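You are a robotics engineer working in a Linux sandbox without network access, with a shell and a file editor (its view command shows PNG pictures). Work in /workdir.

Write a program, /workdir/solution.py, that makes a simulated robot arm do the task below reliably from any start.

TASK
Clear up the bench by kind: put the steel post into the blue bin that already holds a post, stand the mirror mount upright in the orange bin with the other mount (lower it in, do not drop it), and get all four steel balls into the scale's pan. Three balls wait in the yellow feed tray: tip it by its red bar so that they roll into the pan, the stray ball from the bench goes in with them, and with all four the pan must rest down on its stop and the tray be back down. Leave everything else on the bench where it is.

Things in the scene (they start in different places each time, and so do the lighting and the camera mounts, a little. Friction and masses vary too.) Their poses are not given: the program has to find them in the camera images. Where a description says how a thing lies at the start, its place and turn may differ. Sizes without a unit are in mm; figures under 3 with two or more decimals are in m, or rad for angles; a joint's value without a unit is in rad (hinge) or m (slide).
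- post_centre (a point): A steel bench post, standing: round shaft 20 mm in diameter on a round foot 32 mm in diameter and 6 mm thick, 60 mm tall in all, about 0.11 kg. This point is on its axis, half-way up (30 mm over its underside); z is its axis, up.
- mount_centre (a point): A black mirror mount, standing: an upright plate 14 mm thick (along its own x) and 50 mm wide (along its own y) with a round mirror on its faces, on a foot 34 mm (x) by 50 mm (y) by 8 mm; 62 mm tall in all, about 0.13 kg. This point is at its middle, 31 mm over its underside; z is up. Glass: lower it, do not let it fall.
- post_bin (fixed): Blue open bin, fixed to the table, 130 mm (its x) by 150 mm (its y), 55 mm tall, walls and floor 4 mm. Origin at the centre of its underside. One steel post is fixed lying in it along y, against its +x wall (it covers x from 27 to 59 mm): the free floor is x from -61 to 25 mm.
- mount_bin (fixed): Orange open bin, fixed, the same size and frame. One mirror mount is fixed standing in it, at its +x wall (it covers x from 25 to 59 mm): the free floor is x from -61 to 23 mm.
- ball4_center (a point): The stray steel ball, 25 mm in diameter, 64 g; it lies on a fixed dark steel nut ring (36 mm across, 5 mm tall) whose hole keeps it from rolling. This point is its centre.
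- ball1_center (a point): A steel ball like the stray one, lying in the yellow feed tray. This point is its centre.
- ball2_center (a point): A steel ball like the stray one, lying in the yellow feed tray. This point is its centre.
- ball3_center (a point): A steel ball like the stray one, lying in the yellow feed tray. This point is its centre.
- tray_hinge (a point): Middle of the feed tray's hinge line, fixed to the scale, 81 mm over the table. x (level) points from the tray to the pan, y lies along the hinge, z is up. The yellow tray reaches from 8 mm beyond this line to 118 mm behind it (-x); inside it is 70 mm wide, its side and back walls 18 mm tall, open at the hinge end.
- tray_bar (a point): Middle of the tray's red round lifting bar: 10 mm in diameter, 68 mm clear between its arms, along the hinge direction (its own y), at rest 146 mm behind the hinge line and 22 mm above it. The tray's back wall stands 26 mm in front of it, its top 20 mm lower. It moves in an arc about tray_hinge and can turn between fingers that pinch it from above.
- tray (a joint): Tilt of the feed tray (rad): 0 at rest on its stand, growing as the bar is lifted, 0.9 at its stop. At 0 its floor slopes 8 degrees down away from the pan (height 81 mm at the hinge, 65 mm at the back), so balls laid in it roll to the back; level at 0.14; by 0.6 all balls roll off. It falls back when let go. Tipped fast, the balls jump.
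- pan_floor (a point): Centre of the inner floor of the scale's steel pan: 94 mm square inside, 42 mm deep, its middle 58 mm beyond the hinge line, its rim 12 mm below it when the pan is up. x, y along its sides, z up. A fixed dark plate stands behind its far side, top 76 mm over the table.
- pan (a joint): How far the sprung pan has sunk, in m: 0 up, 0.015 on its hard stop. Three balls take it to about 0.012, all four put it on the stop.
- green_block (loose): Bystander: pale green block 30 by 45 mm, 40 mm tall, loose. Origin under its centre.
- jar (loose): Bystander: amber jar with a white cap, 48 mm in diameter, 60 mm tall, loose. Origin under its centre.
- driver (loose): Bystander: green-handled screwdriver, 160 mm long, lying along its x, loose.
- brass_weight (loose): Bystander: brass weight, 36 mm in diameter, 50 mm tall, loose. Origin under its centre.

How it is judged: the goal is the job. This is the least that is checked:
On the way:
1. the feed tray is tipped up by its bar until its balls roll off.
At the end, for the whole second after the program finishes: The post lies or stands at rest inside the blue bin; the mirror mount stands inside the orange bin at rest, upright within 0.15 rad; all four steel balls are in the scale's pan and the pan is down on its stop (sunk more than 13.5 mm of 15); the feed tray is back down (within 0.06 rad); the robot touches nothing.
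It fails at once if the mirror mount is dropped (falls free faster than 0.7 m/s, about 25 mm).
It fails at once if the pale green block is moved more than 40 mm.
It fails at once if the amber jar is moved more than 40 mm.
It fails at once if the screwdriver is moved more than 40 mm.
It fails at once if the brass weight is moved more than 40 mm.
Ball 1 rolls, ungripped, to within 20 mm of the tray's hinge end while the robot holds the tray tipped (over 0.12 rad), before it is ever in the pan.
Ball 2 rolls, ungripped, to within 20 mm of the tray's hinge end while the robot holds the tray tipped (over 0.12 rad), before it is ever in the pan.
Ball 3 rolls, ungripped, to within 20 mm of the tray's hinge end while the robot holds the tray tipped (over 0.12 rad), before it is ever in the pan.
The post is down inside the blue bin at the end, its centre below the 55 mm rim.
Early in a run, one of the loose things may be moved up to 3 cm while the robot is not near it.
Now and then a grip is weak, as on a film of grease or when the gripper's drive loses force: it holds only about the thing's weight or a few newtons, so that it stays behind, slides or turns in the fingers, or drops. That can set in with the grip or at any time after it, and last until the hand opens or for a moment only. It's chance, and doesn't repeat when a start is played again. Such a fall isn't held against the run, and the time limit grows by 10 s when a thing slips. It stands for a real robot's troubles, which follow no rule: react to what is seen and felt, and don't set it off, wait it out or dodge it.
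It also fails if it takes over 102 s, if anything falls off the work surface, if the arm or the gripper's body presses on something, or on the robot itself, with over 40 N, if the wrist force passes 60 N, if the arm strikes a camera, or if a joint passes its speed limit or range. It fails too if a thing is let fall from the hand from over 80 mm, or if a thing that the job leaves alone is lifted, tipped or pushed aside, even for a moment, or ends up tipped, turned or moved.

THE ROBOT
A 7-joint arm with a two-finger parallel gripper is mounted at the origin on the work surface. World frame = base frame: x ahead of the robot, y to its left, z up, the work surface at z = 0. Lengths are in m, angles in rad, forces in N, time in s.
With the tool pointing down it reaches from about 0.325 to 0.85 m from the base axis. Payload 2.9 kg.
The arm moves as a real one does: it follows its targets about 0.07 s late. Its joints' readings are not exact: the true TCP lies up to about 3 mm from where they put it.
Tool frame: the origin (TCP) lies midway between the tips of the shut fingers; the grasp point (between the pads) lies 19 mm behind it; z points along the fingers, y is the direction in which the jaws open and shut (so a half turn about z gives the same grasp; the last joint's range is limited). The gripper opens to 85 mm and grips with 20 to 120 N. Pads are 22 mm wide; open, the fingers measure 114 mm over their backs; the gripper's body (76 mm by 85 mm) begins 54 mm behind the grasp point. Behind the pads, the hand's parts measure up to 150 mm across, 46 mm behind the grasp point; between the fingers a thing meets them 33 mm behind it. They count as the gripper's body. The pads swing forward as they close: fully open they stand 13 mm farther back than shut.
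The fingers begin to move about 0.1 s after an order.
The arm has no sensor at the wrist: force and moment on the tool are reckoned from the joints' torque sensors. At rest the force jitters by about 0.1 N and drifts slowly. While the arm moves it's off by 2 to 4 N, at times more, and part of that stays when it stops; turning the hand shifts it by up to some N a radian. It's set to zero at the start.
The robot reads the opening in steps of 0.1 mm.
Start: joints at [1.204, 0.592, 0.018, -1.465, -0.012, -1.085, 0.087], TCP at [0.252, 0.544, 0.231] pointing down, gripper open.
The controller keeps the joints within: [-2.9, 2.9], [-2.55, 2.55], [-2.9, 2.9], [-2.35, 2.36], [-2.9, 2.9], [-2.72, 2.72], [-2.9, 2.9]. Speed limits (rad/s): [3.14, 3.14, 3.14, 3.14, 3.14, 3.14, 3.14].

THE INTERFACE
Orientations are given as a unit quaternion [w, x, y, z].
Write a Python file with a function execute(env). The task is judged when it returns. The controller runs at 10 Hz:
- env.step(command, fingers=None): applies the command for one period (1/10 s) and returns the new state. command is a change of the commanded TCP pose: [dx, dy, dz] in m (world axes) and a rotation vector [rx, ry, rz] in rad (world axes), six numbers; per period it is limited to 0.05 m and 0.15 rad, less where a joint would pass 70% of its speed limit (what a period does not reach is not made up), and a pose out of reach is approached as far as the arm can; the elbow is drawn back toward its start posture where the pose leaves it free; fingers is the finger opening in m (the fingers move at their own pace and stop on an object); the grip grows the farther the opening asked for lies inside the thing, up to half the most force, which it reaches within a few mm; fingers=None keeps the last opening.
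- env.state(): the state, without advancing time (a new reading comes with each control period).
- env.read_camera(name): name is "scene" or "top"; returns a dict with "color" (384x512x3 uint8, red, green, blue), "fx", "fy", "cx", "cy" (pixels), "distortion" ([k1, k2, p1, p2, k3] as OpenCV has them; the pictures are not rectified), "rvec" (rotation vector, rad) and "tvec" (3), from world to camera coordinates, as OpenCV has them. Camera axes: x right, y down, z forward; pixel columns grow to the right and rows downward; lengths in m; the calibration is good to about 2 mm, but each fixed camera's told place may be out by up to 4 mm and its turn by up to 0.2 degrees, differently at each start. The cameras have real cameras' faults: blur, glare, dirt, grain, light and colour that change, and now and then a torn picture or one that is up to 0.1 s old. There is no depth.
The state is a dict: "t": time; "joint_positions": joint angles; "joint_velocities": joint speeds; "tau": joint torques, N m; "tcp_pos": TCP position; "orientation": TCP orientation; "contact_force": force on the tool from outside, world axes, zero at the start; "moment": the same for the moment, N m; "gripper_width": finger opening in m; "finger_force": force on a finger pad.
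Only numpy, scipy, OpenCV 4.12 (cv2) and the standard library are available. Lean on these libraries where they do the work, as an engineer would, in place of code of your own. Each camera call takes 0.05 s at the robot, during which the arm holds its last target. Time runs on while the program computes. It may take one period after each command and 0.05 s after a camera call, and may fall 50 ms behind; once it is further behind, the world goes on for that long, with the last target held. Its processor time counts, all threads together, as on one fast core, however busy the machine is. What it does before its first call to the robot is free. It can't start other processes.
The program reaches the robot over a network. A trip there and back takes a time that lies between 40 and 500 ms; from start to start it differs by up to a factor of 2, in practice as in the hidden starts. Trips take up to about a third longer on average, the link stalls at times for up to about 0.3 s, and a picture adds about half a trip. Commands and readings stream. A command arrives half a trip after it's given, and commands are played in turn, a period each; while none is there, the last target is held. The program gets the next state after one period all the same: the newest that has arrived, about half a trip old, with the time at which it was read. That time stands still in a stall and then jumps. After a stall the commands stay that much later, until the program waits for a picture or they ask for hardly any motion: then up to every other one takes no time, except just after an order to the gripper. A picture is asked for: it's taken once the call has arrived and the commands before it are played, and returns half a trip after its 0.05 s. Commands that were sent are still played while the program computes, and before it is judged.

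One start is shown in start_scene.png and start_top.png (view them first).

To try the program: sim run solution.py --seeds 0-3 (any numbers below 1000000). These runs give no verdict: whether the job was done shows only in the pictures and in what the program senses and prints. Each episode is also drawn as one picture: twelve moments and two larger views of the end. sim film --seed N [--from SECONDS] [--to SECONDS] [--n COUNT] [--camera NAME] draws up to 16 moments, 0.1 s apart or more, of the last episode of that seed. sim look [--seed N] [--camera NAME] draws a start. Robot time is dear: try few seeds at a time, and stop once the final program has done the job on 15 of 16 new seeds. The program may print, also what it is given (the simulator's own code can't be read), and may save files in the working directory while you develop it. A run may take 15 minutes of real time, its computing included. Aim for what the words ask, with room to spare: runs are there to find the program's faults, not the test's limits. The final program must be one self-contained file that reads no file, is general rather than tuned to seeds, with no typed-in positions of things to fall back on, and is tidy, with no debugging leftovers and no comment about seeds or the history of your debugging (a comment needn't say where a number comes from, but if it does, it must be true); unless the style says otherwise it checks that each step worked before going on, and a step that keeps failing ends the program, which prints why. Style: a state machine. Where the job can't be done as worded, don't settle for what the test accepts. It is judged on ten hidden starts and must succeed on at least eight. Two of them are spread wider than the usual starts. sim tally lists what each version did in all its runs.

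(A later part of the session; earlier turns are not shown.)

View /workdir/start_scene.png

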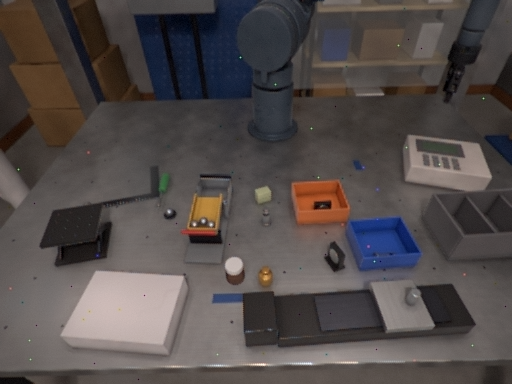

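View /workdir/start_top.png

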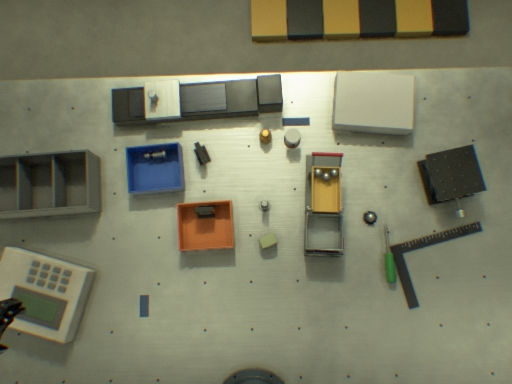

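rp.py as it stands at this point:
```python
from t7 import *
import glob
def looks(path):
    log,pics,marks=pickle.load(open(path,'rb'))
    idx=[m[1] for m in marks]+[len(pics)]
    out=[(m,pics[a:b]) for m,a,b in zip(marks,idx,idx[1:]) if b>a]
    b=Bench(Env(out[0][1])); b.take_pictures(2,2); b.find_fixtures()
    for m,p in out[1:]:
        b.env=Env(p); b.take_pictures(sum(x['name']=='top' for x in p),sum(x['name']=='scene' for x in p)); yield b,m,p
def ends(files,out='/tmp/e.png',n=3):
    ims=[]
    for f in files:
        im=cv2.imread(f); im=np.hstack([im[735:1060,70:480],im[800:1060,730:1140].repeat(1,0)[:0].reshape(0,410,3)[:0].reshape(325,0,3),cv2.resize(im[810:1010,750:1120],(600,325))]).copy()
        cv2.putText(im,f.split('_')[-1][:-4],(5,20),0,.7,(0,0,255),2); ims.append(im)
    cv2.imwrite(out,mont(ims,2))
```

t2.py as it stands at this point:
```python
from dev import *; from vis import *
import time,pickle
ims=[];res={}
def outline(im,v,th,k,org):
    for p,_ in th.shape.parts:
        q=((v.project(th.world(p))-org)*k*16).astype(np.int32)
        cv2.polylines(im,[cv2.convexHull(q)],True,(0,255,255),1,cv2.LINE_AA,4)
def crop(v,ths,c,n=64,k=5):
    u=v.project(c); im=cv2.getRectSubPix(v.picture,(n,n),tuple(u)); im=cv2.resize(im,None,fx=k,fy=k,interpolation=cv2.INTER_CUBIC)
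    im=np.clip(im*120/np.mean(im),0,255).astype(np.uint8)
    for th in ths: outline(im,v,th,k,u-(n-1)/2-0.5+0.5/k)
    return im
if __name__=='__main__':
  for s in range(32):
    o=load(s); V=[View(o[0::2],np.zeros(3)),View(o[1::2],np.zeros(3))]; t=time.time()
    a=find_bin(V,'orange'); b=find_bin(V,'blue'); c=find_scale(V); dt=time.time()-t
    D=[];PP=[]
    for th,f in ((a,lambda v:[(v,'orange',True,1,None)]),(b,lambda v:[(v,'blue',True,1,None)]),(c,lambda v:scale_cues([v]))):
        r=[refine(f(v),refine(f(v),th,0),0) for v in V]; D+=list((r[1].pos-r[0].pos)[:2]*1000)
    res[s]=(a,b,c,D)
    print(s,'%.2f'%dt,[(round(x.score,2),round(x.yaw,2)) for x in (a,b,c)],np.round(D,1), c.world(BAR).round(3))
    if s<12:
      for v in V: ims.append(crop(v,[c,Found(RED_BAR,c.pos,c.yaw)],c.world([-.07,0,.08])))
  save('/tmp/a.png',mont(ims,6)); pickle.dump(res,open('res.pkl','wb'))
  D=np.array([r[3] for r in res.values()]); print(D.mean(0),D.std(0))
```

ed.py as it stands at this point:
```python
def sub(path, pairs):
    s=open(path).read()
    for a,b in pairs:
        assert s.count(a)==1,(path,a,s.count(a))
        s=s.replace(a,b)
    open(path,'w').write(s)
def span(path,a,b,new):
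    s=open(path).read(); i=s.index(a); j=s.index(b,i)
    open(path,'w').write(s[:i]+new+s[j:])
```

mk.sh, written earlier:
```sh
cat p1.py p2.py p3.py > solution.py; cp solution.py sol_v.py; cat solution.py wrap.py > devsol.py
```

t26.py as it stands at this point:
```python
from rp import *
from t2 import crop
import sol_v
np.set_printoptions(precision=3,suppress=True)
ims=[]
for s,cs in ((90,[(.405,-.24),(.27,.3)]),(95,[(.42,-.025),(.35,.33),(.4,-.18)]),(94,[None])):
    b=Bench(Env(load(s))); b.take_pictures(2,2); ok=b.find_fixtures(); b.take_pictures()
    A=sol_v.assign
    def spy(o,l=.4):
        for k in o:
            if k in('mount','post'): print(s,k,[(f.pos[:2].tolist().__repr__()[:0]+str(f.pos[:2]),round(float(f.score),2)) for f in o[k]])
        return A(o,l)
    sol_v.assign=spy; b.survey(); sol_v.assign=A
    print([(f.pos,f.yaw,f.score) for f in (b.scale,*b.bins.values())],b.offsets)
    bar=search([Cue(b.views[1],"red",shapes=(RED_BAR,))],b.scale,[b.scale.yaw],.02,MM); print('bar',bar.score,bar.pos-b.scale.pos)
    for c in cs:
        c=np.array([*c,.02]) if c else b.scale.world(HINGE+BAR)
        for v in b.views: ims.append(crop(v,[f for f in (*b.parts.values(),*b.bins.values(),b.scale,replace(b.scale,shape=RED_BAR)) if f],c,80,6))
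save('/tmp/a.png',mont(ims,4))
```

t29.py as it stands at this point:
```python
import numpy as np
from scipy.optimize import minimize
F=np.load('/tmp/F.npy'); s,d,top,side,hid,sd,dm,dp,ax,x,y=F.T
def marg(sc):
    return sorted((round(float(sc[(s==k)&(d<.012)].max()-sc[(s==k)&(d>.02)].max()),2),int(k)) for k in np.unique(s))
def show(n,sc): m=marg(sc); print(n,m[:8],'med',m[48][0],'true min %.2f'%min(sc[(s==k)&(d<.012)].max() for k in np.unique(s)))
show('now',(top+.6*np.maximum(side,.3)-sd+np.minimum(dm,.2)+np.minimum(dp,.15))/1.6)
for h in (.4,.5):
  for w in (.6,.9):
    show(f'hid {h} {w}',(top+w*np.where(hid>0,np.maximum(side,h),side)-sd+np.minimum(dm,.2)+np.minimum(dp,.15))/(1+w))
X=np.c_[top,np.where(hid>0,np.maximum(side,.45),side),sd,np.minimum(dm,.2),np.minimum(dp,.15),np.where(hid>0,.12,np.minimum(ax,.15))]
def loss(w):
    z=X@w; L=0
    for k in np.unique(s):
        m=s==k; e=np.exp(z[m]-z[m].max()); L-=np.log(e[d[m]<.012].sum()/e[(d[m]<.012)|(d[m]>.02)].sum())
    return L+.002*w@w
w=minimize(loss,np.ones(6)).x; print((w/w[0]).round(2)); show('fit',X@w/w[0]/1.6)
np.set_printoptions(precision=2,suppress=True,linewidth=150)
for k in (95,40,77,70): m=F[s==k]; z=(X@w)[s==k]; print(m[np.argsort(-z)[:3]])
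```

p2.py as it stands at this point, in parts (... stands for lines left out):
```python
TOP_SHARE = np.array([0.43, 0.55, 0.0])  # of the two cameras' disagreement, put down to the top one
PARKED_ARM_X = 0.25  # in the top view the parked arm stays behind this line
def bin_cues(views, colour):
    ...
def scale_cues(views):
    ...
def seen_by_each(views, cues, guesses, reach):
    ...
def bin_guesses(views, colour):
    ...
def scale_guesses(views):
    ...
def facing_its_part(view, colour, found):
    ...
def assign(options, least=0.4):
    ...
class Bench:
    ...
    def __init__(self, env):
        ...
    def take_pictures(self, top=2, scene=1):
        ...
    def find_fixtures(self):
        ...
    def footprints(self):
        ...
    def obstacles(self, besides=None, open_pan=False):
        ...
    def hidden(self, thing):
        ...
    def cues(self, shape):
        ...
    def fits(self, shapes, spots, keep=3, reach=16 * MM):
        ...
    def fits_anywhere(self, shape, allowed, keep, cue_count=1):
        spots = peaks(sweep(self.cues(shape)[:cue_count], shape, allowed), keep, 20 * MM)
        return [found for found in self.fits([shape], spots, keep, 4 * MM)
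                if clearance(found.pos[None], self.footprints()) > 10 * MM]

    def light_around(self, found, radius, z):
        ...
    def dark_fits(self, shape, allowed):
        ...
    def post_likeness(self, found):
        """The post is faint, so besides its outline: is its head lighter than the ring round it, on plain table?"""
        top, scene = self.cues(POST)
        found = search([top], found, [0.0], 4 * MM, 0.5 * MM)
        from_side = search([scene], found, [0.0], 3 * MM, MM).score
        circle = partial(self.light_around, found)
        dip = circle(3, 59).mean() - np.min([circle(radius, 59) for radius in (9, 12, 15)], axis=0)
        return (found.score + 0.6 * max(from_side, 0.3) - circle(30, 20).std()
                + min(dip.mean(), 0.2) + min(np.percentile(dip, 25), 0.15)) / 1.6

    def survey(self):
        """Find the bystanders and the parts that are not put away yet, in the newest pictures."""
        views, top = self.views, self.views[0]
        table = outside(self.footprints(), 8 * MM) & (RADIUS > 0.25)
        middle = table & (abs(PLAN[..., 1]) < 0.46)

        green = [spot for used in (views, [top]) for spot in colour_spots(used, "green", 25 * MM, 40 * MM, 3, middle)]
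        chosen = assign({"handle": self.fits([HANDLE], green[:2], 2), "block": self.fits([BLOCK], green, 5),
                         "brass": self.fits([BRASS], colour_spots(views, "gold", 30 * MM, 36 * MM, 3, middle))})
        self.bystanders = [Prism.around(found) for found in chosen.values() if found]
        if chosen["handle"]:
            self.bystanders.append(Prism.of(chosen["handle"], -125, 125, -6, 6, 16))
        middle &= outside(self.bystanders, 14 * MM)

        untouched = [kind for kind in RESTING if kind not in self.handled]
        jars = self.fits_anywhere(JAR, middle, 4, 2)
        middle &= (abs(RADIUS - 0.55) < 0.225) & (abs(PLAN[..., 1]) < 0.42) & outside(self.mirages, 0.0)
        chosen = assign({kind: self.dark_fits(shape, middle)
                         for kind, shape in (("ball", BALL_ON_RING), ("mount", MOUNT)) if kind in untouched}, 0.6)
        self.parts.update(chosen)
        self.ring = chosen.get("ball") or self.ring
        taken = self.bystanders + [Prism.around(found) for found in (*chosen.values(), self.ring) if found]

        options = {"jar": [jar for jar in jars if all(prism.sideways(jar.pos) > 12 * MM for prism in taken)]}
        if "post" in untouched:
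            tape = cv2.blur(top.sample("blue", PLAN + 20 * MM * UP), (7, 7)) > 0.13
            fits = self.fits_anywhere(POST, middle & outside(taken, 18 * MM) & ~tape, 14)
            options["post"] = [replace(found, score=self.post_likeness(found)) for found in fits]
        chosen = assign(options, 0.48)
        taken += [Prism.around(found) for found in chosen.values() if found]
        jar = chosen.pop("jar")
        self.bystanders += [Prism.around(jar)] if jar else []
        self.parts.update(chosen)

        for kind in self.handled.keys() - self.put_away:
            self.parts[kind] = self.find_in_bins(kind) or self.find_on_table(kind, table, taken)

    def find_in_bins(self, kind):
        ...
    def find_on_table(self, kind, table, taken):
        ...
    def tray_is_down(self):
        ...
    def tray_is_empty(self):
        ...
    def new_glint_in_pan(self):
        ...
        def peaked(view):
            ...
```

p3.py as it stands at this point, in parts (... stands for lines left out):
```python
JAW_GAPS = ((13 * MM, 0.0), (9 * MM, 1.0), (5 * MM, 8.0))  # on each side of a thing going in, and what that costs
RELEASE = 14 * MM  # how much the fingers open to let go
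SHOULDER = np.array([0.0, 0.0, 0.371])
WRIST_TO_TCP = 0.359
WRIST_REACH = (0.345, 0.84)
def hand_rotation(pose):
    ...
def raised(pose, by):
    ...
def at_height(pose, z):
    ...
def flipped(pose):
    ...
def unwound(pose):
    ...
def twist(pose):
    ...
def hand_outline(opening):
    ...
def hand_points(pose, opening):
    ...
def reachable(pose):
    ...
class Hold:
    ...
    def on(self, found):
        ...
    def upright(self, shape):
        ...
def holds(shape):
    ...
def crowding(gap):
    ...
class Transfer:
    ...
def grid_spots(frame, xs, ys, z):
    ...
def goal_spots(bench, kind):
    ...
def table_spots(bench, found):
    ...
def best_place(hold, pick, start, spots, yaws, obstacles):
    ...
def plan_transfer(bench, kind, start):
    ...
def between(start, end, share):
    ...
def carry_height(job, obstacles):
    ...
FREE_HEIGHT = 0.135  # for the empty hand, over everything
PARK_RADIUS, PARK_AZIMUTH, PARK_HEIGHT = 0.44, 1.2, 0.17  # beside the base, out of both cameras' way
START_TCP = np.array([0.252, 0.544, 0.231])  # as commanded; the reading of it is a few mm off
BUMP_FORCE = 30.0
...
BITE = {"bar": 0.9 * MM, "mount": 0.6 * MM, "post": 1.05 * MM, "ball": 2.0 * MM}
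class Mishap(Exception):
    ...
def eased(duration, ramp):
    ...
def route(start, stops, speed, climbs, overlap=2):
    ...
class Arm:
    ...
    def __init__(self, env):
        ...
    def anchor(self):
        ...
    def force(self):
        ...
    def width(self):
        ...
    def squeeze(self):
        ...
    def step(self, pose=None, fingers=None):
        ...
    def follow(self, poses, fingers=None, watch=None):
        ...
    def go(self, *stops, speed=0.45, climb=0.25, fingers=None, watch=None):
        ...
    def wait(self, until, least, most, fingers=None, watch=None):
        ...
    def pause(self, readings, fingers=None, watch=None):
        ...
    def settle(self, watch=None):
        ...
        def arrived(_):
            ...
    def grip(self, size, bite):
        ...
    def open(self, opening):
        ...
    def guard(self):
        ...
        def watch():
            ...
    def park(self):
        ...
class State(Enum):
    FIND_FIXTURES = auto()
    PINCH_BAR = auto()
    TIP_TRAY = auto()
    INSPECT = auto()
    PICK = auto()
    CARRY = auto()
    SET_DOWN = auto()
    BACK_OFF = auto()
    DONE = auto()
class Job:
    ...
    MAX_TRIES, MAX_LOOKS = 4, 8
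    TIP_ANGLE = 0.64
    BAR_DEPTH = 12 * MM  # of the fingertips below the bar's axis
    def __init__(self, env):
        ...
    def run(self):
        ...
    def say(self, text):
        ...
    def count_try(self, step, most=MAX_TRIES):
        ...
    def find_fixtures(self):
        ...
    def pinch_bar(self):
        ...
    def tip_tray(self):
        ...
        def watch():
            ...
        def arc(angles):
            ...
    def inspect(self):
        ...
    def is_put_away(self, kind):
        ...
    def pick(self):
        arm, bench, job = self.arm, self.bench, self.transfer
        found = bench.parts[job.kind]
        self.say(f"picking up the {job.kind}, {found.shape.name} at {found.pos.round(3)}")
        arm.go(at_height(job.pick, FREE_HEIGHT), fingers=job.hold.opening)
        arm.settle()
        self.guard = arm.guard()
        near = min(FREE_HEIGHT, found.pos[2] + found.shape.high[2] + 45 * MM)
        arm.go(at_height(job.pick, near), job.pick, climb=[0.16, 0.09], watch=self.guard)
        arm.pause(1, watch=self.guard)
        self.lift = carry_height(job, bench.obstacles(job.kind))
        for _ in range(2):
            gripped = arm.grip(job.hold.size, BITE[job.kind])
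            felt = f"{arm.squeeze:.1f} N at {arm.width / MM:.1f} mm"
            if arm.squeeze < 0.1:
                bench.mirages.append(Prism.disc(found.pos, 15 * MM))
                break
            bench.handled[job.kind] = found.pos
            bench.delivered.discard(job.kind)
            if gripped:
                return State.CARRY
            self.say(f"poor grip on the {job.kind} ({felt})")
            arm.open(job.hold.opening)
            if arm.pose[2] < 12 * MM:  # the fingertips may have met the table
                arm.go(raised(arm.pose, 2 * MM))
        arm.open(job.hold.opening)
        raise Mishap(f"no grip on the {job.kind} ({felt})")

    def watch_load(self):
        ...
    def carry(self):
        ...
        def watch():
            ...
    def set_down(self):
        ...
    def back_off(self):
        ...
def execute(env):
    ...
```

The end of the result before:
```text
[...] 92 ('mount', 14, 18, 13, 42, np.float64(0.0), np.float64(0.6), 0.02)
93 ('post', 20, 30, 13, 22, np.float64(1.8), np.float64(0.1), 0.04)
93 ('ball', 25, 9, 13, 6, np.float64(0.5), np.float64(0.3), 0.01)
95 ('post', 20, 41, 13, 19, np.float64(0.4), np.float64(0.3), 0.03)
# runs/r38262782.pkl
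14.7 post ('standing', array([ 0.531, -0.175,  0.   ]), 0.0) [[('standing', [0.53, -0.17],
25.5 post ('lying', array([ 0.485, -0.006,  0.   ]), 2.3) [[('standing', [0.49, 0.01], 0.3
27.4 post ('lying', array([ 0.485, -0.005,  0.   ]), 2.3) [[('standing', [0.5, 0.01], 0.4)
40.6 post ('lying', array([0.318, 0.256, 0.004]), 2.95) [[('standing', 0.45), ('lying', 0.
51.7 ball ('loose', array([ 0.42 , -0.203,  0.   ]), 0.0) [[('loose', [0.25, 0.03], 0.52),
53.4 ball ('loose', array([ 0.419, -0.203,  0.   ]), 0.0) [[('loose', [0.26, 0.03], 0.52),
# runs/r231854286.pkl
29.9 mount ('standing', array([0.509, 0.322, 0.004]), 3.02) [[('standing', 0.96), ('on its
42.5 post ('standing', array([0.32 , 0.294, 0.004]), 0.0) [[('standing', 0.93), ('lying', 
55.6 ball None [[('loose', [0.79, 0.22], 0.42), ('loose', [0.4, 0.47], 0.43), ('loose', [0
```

```bash
cd /workdir && sim run solution.py --seeds 105 ; sim run solution.py --seeds 130; python - <<'E'
from rp import *
import os
ends(sorted(glob.glob('pics/film_*'),key=os.path.getmtime)[-2:])
E
```

View /tmp/e.png

```text
seed 105: ran (59.67 s, 4.59 s of it while the program computed)
  peaks (forces smoothed over 0.04 s; joint_speed as a share of its limit): {'wrist_N': 21.36, 'joint_speed': 0.39}
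  printed:
     14.8 s  tipped the tray
     17.6 s  picking up the mount, standing at [ 0.536 -0.03   0.   ]
     31.6 s  the mount is put away
     31.6 s  picking up the post, standing at [ 0.647 -0.042  0.   ]
     44.3 s  the post is put away
     44.3 s  picking up the ball, on its ring at [ 0.417 -0.194  0.   ]
     56.8 s  the ball is put away
     56.8 s  done
seed 105 drawn, picture: /workdir/pics/film_121_105.png
1 run
seed 130: ran (99.1 s, 13.43 s of it while the program computed)
  peaks (forces smoothed over 0.04 s; joint_speed as a share of its limit): {'wrist_N': 22.89, 'joint_speed': 0.45}
  printed:
     15.2 s  tipped the tray
     18.1 s  picking up the mount, standing at [ 0.419 -0.026  0.   ]
     31.9 s  the mount is put away
     31.9 s  picking up the post, standing at [ 0.579 -0.002  0.   ]
     40.3 s  PICK: no grip on the post (0.0 N at 18.1 mm)
     42.8 s  picking up the post, standing at [0.264 0.306 0.   ]
     51.9 s  PICK: no grip on the post (0.0 N at 18.1 mm)
     53.5 s  picking up the post, standing at [ 0.709 -0.317  0.   ]
     63.8 s  PICK: no grip on the post (0.0 N at 18.1 mm)
     67.5 s  picking up the post, standing at [ 0.709 -0.314  0.   ]
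     77.4 s  PICK: no grip on the post (0.0 N at 18.1 mm)
    giving up: seeing the post at rest failed 8 times (last mishap: no grip on the post (0.0 N at 18.1 mm))
seed 130 drawn, picture: /workdir/pics/film_122_130.png
1 run
```

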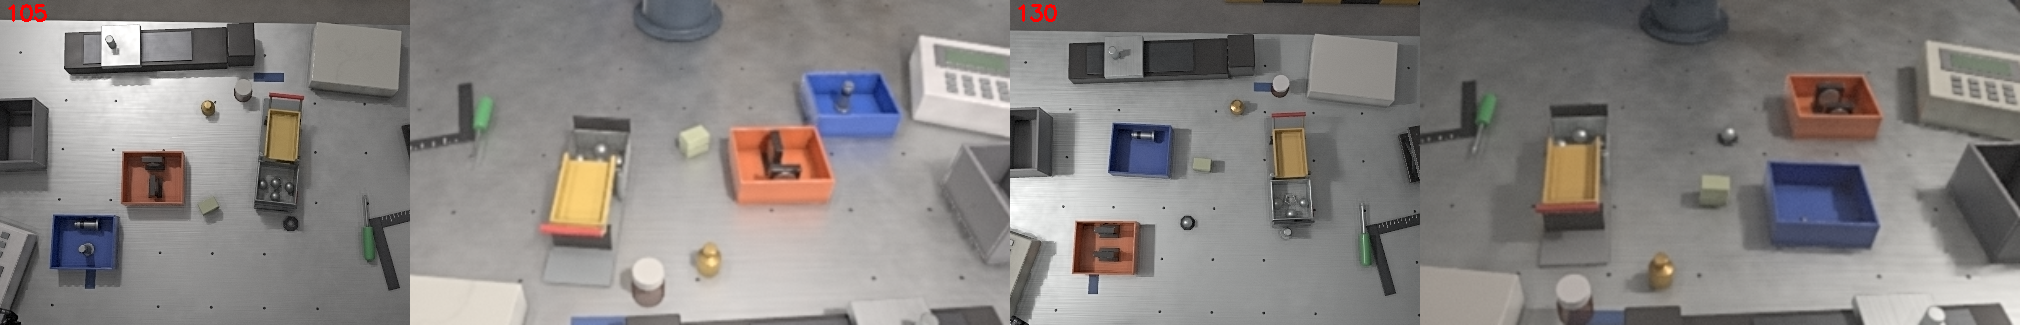

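```bash
cd /workdir && sed 's/    out=\[\]/    out=[]\n    for _ in range(80): env.step([0]*6)/' cap.py > cap2.py && sim run cap2.py --seeds 130 >/dev/null; mv data/cap_* data/s96.pkl; cat > t26.py <<'E'
from rp import *
from t2 import crop
import sol_v
np.set_printoptions(precision=3,suppress=True)
ims=[]
for s,cs in ((96,[(.4,-.18),(.579,0),(.709,-.317)]),(95,[(.4,-.18)])):
    b=Bench(Env(load(s))); b.take_pictures(2,2); ok=b.find_fixtures(); b.take_pictures()
    A=sol_v.assign
    def spy(o,l=.4):
        if 'post' in o: print(s,[(str(f.pos[:2]),round(float(f.score),2)) for f in o['post']])
        return A(o,l)
    sol_v.assign=spy; b.survey(); sol_v.assign=A
    f=search(b.cues(POST)[:1],Found(POST,np.array([.405,-.18,0])),[0],.016,MM); print(f.pos,f.score,b.post_likeness(f),b.scale.local(f.pos))
    for c in cs:
        for v in b.views: ims.append(crop(v,[],np.array([*c,.02]),48,10))
save('/tmp/a.png',mont(ims,4))
E
python t26.py
```

View /tmp/a.png

```text
96 [('[0.264 0.306]', 0.52), ('[ 0.579 -0.002]', 0.55), ('[ 0.418 -0.403]', 0.36), ('[ 0.709 -0.317]', 0.49), ('[ 0.397 -0.177]', 0.56), ('[ 0.386 -0.412]', 0.34), ('[0.567 0.387]', 0.25), ('[ 0.608 -0.252]', 0.37), ('[0.708 0.034]', 0.41), ('[0.223 0.314]', 0.35), ('[ 0.566 -0.253]', 0.31), ('[ 0.463 -0.307]', 0.32)]
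[ 0.398 -0.177  0.   ] 0.5695868134498596 0.5666492 [ 0.15  -0.017  0.   ]
95 [('[0.264 0.305]', 0.52), ('[ 0.579 -0.002]', 0.55), ('[ 0.708 -0.317]', 0.49), ('[ 0.417 -0.402]', 0.33), ('[ 0.397 -0.178]', 0.56), ('[ 0.386 -0.412]', 0.34), ('[0.567 0.387]', 0.25), ('[ 0.607 -0.252]', 0.38), ('[0.709 0.034]', 0.42), ('[0.223 0.313]', 0.35), ('[ 0.742 -0.09 ]', 0.32), ('[ 0.463 -0.305]', 0.31)]
[ 0.398 -0.178  0.   ] 0.5637508630752563 0.56104636 [ 0.15  -0.017  0.   ]
```

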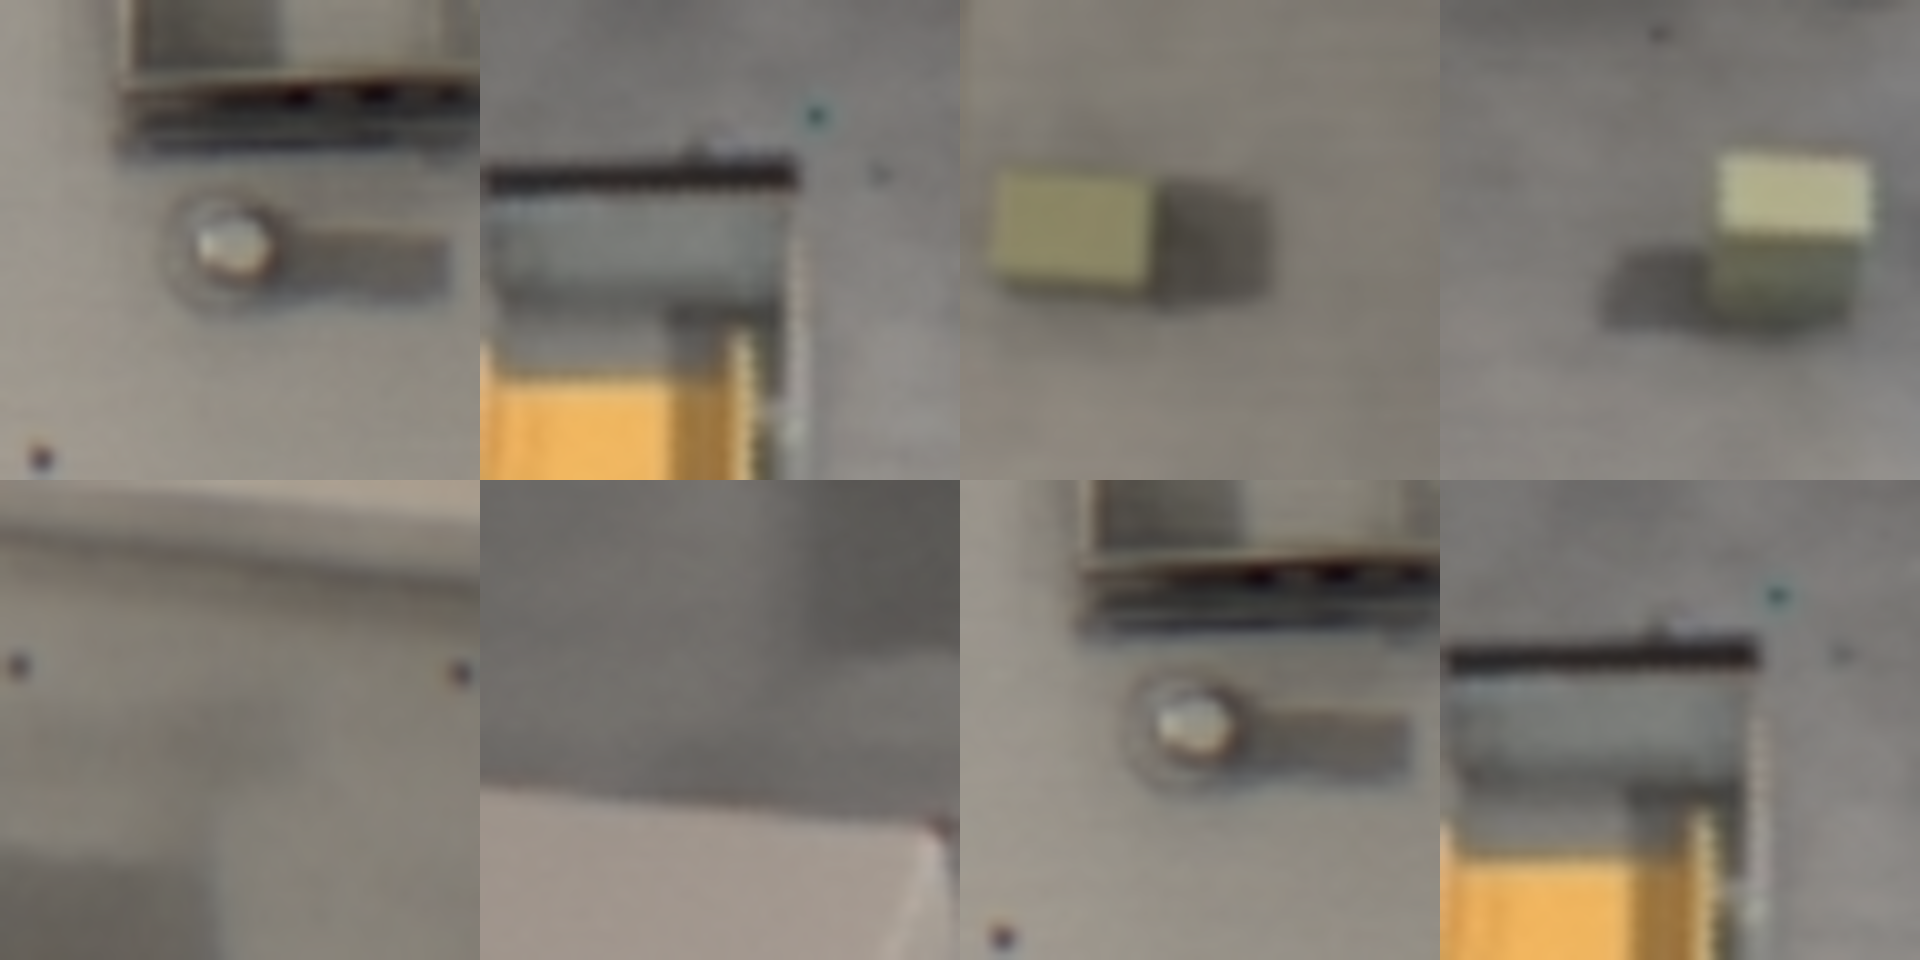

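```bash
cd /workdir && cat > t31.py <<'E'
from rp import *
import sol_v
from multiprocessing import Pool
lab=pickle.load(open('lab.pkl','rb')); lab[96]=lab[95]; pickle.dump(lab,open('lab.pkl','wb'))
V=[POST,POST_BRIGHT_TOP,Shape([(cylinder(16,0,6),-.25),(cylinder(10.5,6,57),-1.),(cylinder(7.5,59,60),.4)]),Shape([(cylinder(16,0,6),-.5),(cylinder(10.5,6,57),-1.),(cylinder(7.5,59,60),.15)])]
def one(s):
    b=Bench(Env(load(s))); b.take_pictures(2,2); b.find_fixtures(); b.take_pictures(); O={}
    A=sol_v.assign
    def spy(o,l=.4): O.update(o); return A(o,l)
    sol_v.assign=spy; b.survey(); sol_v.assign=A
    F=[]; T=b.views[0]
    for f in O['post']:
        f=search([Cue(T,'light',1,tuple(V[:3]))],f,[0.],4*MM,.5*MM)
        sc=[search([Cue(T,'light',1,(v,))],f,[0.],2*MM,.5*MM).score for v in V]
        side=search([b.cues(POST)[1]],f,[0.],3*MM,MM).score
        c=lambda r,z:b.light_around(f,r,z)
        dip=c(3,59).mean()-np.min([c(r,59) for r in (9,12,15)],axis=0); o=c(30,20)
        F.append((s,apart(f.pos,lab[s]['post']),*sc,side,b.hidden(f),o.std(),np.subtract(*np.percentile(o,[75,25])),dip.mean(),np.percentile(dip,25),dip.min(),np.median(dip),c(3,59).mean()-np.median(o),*f.pos[:2]))
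    return F
np.save('/tmp/F.npy',np.array([f for r in Pool(4).map(one,range(97)) for f in r]))
E
python t31.py; cat > t29.py <<'E'
import numpy as np
from scipy.optimize import minimize
np.set_printoptions(precision=2,suppress=True,linewidth=170)
F=np.load('/tmp/F.npy'); s,d,v0,v1,v2,v3,side,hid,sd,iqr,dm,dp,dmin,dmed,head,x,y=F.T
S=np.unique(s); T=d<.012; N=d>.02
for n,v in zip('v0 v1 v2 v3 side sd iqr dm dp dmin dmed head'.split(),(v0,v1,v2,v3,side,sd,iqr,dm,dp,dmin,dmed,head)): print(n,np.percentile(v[T],[0,3,10,50,90]),np.percentile(v[N],[50,90,97,100]))
def show(n,sc):
    m=sorted((round(float(sc[(s==k)&T].max()-sc[(s==k)&N].max()),2),int(k)) for k in S)
    print(n,m[:7],'med',m[48][0],'true min %.2f'%min(sc[(s==k)&T].max() for k in S))
def fit(n,X):
    def loss(w):
        z=X@w; L=0
        for k in S:
            m=s==k; e=np.exp(z[m]-z[m].max()); L-=np.log(e[T[m]].sum()/e[T[m]|N[m]].sum())
        return L+.002*w@w
    r=minimize(loss,np.ones(X.shape[1])); w=r.x/r.x[0]; print(w,round(r.fun,2)); show(n,X@w/1.6)
top=np.max([v0,v1,v2],0); sf=np.maximum(side,.3); c=np.minimum
show('now',(np.maximum(v0,v1)+.6*sf-sd+c(dm,.2)+c(dp,.15))/1.6)
show('now3',(top+.6*sf-sd+c(dm,.2)+c(dp,.15))/1.6)
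fit('a',np.c_[top,sf,sd,c(dm,.2),c(dp,.15)])
fit('b',np.c_[top,sf,iqr,c(dm,.12),c(dp,.15)])
fit('c',np.c_[top,sf,sd,c(dm,.1),c(dmin,.15),head])
fit('d',np.c_[v3,sf,sd,c(dm,.1),c(dp,.15),c(head,0)])
fit('e',np.c_[top,sf,sd,c(dm,.1),c(dp,.15),c(head,0)])
fit('f',np.c_[top,sf,c(dm,.1),c(dp,.15),c(head,0)])
fit('g',np.c_[top,v0,v1,v2,v3,sf,sd,iqr,c(dm,.1),c(dp,.15),c(dmin,.1),c(dmed,.15),c(head,0)])
E
python t29.py
```

```text
v0 [0.52 0.56 0.67 0.82 0.87] [0.49 0.66 0.7  0.81]
v1 [0.57 0.58 0.69 0.78 0.84] [0.51 0.66 0.74 0.83]
v2 [0.44 0.55 0.62 0.73 0.8 ] [0.43 0.58 0.63 0.75]
v3 [0.49 0.61 0.65 0.79 0.84] [0.47 0.62 0.67 0.8 ]
side [-0.04  0.15  0.4   0.68  0.82] [0.25 0.55 0.65 0.73]
sd [0.01 0.02 0.04 0.09 0.14] [0.13 0.29 0.35 0.43]
iqr [0.   0.02 0.02 0.06 0.2 ] [0.13 0.53 0.66 0.92]
dm [0.03 0.06 0.09 0.16 0.26] [0.02 0.21 0.3  0.45]
dp [-0.13 -0.07 -0.05  0.05  0.16] [-0.02  0.    0.01  0.07]
dmin [-0.23 -0.17 -0.13 -0.01  0.1 ] [-0.04 -0.01 -0.    0.02]
dmed [0.01 0.02 0.06 0.14 0.22] [0.01 0.06 0.22 0.35]
head [-0.38 -0.27 -0.23 -0.13  0.03] [-0.03  0.07  0.24  0.55]
now [(0.0, 95), (0.01, 96), (0.05, 40), (0.05, 77), (0.07, 31), (0.08, 59), (0.11, 23)] med 0.27 true min 0.56
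now3 [(0.0, 95), (0.01, 96), (0.05, 40), (0.05, 77), (0.07, 31), (0.08, 59), (0.11, 23)] med 0.27 true min 0.56
[ 1.    0.83 -0.72  1.04  1.55] 4.89
a [(0.04, 40), (0.06, 77), (0.08, 95), (0.09, 31), (0.09, 96), (0.11, 71), (0.11, 91)] med 0.31 true min 0.64
[ 1.    0.81 -0.26  1.    1.72] 5.37
b [(0.04, 77), (0.05, 40), (0.08, 16), (0.08, 31), (0.08, 91), (0.08, 95), (0.09, 96)] med 0.29 true min 0.67
[ 1.    0.8  -0.52  1.33  1.18  0.04] 8.0
c [(0.01, 77), (0.02, 16), (0.03, 95), (0.04, 31), (0.05, 40), (0.05, 96), (0.06, 59)] med 0.25 true min 0.60
[ 1.    0.57 -0.41  0.7   1.36  0.08] 4.41
d [(0.04, 31), (0.06, 77), (0.07, 40), (0.08, 95), (0.08, 96), (0.11, 23), (0.11, 88)] med 0.24 true min 0.55
[ 1.    0.74 -0.47  0.98  1.56  0.11] 5.17
e [(0.04, 77), (0.05, 40), (0.08, 31), (0.08, 95), (0.09, 96), (0.1, 16), (0.1, 91)] med 0.28 true min 0.61
[1.   0.65 0.69 1.38 0.14] 5.8
f [(0.02, 40), (0.03, 77), (0.05, 31), (0.05, 95), (0.05, 96), (0.06, 91), (0.07, 71)] med 0.22 true min 0.62
[ 1.    1.79  0.26  2.49  2.09  3.75 -1.58 -0.62  2.12  5.63  2.52  4.61  0.04] 2.77
g [(0.45, 95), (0.46, 96), (0.5, 77), (0.51, 31), (0.54, 40), (0.66, 2), (0.71, 23)] med 1.71 true min 4.15
```

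```bash
cd /workdir && cat >> t29.py <<'E'
print('---')
t2=np.maximum(v0,v1); t3=np.maximum(v0,v3)
for n,t in (('t2',t2),('v3',v3),('t3',t3),('top',top)): fit(n,np.c_[t,sf,sd,c(dmed,.15),c(dp,.15)])
for n,t in (('t2',t2),('t3',t3),('top',top)): show('hand '+n,(t+.7*sf-.5*sd+c(dmed,.15)+c(dp,.15))/1.7)
E
python t29.py | sed -n '/---/,$p'
```

```text
---
[ 1.    0.58 -0.4   1.22  1.18] 4.17
t2 [(0.05, 40), (0.09, 77), (0.09, 95), (0.09, 96), (0.11, 64), (0.11, 71), (0.11, 88)] med 0.28 true min 0.59
[ 1.    0.51 -0.37  0.93  1.07] 3.76
v3 [(0.06, 40), (0.08, 31), (0.08, 95), (0.08, 96), (0.09, 88), (0.1, 2), (0.1, 23)] med 0.26 true min 0.55
[ 1.    0.5  -0.35  1.14  1.23] 4.03
t3 [(0.06, 40), (0.08, 95), (0.08, 96), (0.1, 64), (0.1, 88), (0.11, 31), (0.12, 23)] med 0.27 true min 0.58
[ 1.    0.58 -0.4   1.16  1.19] 4.23
top [(0.05, 40), (0.08, 95), (0.09, 77), (0.09, 96), (0.1, 64), (0.1, 88), (0.11, 71)] med 0.27 true min 0.59
hand t2 [(0.01, 95), (0.01, 96), (0.02, 40), (0.09, 31), (0.09, 77), (0.09, 79), (0.11, 59)] med 0.28 true min 0.57
hand t3 [(-0.01, 95), (-0.01, 96), (0.02, 40), (0.06, 31), (0.1, 79), (0.12, 59), (0.12, 61)] med 0.28 true min 0.55
hand top [(0.01, 95), (0.01, 96), (0.02, 40), (0.09, 31), (0.09, 77), (0.11, 59), (0.11, 79)] med 0.27 true min 0.57
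```

```bash
cd /workdir && python - <<'E'
from ed import *
sub('p2.py',[('''        return (found.score + 0.6 * max(from_side, 0.3) - circle(30, 20).std()
                + min(dip.mean(), 0.2) + min(np.percentile(dip, 25), 0.15)) / 1.6
''','''        head = np.minimum(np.percentile(dip, (25, 50)), 0.15).sum()
        return (found.score + 1.25 * head + 0.55 * max(from_side, 0.3) - 0.4 * circle(30, 20).std()) / 1.6
'''),
('''                if clearance(found.pos[None], self.footprints()) > 10 * MM]''','''                if clearance(found.pos[None], self.footprints()) > 10 * MM
                and clearance(found.pos[None], self.mirages) > 0]'''),
('''        middle = table & (abs(PLAN[..., 1]) < 0.46)
''','''        middle = table & outside(self.footprints(), 15 * MM) & (abs(PLAN[..., 1]) < 0.46)
'''),
('chosen = assign(options, 0.48)','chosen = assign(options, 0.48)'),
])
sub('p3.py',[('Prism.disc(found.pos, 15 * MM)','Prism.disc(found.pos, 12 * MM)')])
E
sh mk.sh; sed -i 's/range(96)/range(97)/' t28.py; python t28.py; sim run devsol.py --seeds 130
```

```text
mount [[0.19, 36.0, 0.96, 0.4, -0.07], [0.19, 56.0, 0.87, 0.42, -0.42], [0.2, 95.0, 0.95, 0.36, -0.41], [0.21, 7.0, 1.06, 0.28, 0.31], [0.21, 28.0, 0.91, 0.42, -0.42], [0.22, 79.0, 0.93, 0.42, -0.42]]
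post [[0.06, 40.0, 0.59, 0.38, -0.13], [0.08, 70.0, 0.76, 0.28, 0.3], [0.08, 77.0, 0.64, 0.29, 0.3], [0.1, 38.0, 0.64, 0.71, -0.08], [0.1, 71.0, 0.68, 0.27, 0.3], [0.1, 88.0, 0.66, 0.42, -0.41]]
ball [[0.03, 0.0, 0.9, 0.43, -0.12], [0.07, 53.0, 0.86, 0.55, 0.05], [0.11, 87.0, 0.93, 0.7, 0.03], [0.15, 89.0, 0.94, 0.43, -0.01], [0.16, 21.0, 1.04, 0.4, -0.15], [0.18, 28.0, 0.99, 0.43, -0.13]]
time 1.2905126966701028
seed 130: ran (75.73 s, 12.29 s of it while the program computed)
  peaks (forces smoothed over 0.04 s; joint_speed as a share of its limit): {'wrist_N': 20.17, 'joint_speed': 0.45}
  printed:
     16.3 s  tipped the tray
     19.2 s  picking up the mount, standing at [ 0.419 -0.026  0.   ]
     32.9 s  the mount is put away
     32.9 s  picking up the post, standing at [ 0.579 -0.002  0.   ]
     41.4 s  PICK: no grip on the post (0.0 N at 18.1 mm)
     49.5 s  picking up the post, standing at [ 0.708 -0.319  0.   ]
     59.4 s  PICK: no grip on the post (0.0 N at 18.1 mm)
    giving up: seeing the post at rest failed 8 times (last mishap: no grip on the post (0.0 N at 18.1 mm))
    /workdir/runs/r899934375.pkl
seed 130 drawn, picture: /workdir/pics/film_124_130.png
1 run
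```

```bash
cd /workdir && cat > t26.py <<'E'
from rp import *
from t2 import crop
import sol_v
np.set_printoptions(precision=3,suppress=True)
ims=[]
for n,(b,m,p) in enumerate(looks('runs/r899934375.pkl')):
    if n>1: break
    A=sol_v.assign
    def spy(o,l=.4):
        for k in o:
            if k in ('post','jar','ball','mount'): print(k,[(str(f.pos[:2]),round(float(f.score),2)) for f in o[k]])
        return A(o,l)
    sol_v.assign=spy; b.survey(); sol_v.assign=A
    f=search(b.cues(POST)[:1],Found(POST,np.array([.405,-.18,0])),[0],.016,MM); print(f.pos,f.score,b.post_likeness(f),b.scale.local(f.pos))
    for v in b.views: ims.append(crop(v,[],np.array([.4,-.18,.02]),48,10))
save('/tmp/a.png',mont(ims,4))
E
python t26.py
```

View /tmp/a.png

```text
ball [('[0.432 0.07 ]', 1.0), ('[ 0.581 -0.003]', 0.67), ('[ 0.415 -0.031]', 0.7), ('[ 0.357 -0.419]', 0.58)]
mount [('[ 0.419 -0.026]', 0.95), ('[ 0.366 -0.411]', 0.74), ('[ 0.58  -0.012]', 0.53), ('[ 0.418 -0.417]', 0.71)]
jar [('[ 0.792 -0.167]', 0.73), ('[ 0.47  -0.275]', 0.39), ('[0.356 0.426]', 0.45)]
post [('[ 0.579 -0.002]', 0.55), ('[0.265 0.305]', 0.47), ('[ 0.709 -0.318]', 0.49), ('[ 0.417 -0.402]', 0.45), ('[ 0.386 -0.413]', 0.36), ('[ 0.606 -0.252]', 0.42), ('[0.567 0.387]', 0.35), ('[ 0.742 -0.09 ]', 0.33), ('[ 0.565 -0.3  ]', 0.37), ('[0.709 0.033]', 0.41), ('[ 0.657 -0.248]', 0.35), ('[ 0.471 -0.267]', 0.34), ('[ 0.563 -0.254]', 0.34), ('[ 0.413 -0.079]', 0.31)]
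[ 0.41  -0.184  0.   ] 0.2809932231903076 0.4292137321084738 [ 0.138 -0.01   0.   ]
ball [('[0.432 0.07 ]', 1.0), ('[ 0.581 -0.003]', 0.67), ('[ 0.415 -0.407]', 0.71), ('[ 0.382 -0.413]', 0.51)]
mount [('[ 0.366 -0.411]', 0.74), ('[ 0.58  -0.012]', 0.53), ('[ 0.419 -0.418]', 0.7), ('[ 0.65  -0.261]', 0.56)]
jar [('[ 0.792 -0.167]', 0.73), ('[0.89  0.273]', 0.4), ('[ 0.469 -0.275]', 0.39), ('[0.358 0.426]', 0.44)]
post [('[ 0.579 -0.002]', 0.53), ('[0.264 0.306]', 0.47), ('[ 0.417 -0.403]', 0.45), ('[ 0.708 -0.319]', 0.47), ('[0.567 0.387]', 0.35), ('[ 0.602 -0.252]', 0.39), ('[0.708 0.034]', 0.42), ('[ 0.742 -0.09 ]', 0.33), ('[ 0.572 -0.314]', 0.38), ('[ 0.466 -0.267]', 0.36), ('[ 0.659 -0.248]', 0.37), ('[ 0.563 -0.254]', 0.34), ('[0.562 0.091]', 0.28), ('[ 0.504 -0.266]', 0.41)]
[ 0.41  -0.184  0.   ] 0.2798477113246918 0.42922102436423304 [ 0.138 -0.01   0.   ]
```

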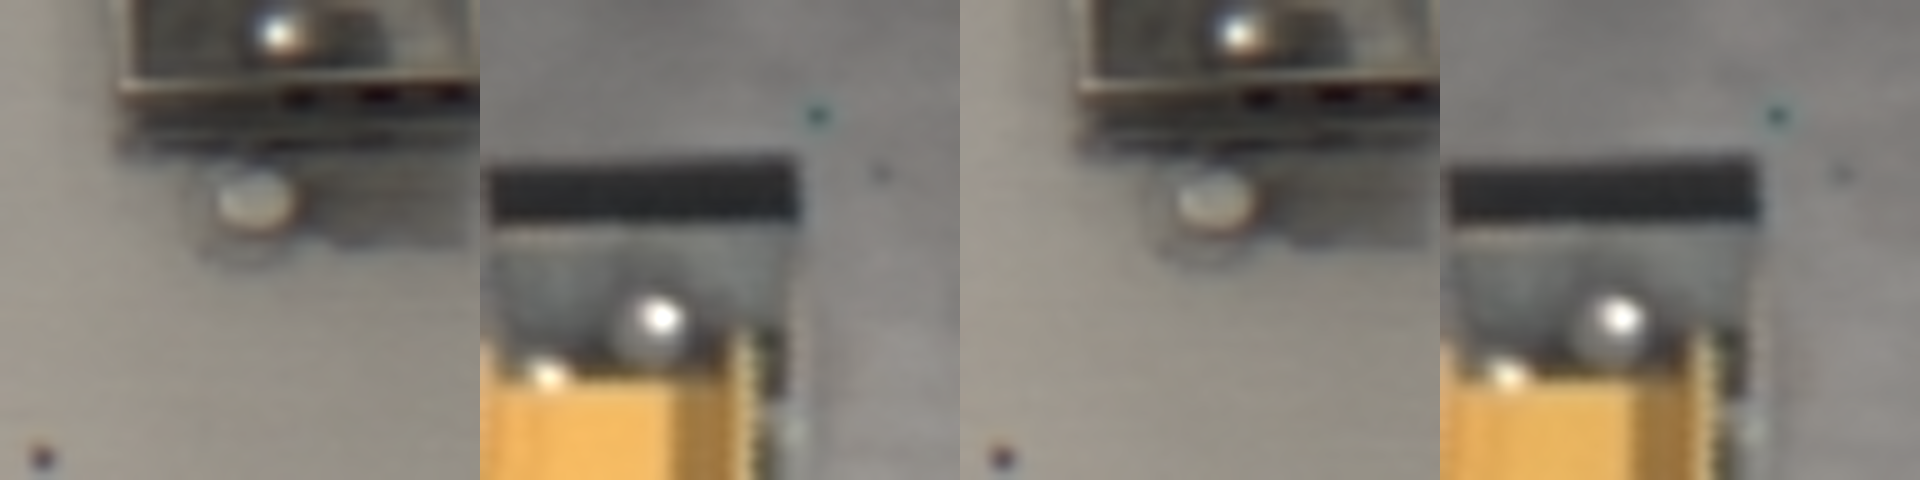

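```bash
cd /workdir && sim film --seed 130 --from 2 --to 18 --n 16 --camera top >/dev/null; python - <<'E'
import cv2,glob,os,numpy as np
f=max(glob.glob('/workdir/pics/part_*_130.png'),key=os.path.getmtime); im=cv2.imread(f)
h,w=im.shape[0]//4,im.shape[1]//4
T=[im[r*h:(r+1)*h,c*w:(c+1)*w] for r in range(4) for c in range(4)]
T=[np.vstack([cv2.resize(t[:16,:100],(400,64)),cv2.resize(t[110:170,130:230],None,fx=4,fy=4,interpolation=cv2.INTER_CUBIC)]) for t in T]
cv2.imwrite('/tmp/a.png',np.vstack([np.hstack(T[i:i+4]) for i in range(0,16,4)]))
E
```

View /tmp/a.png

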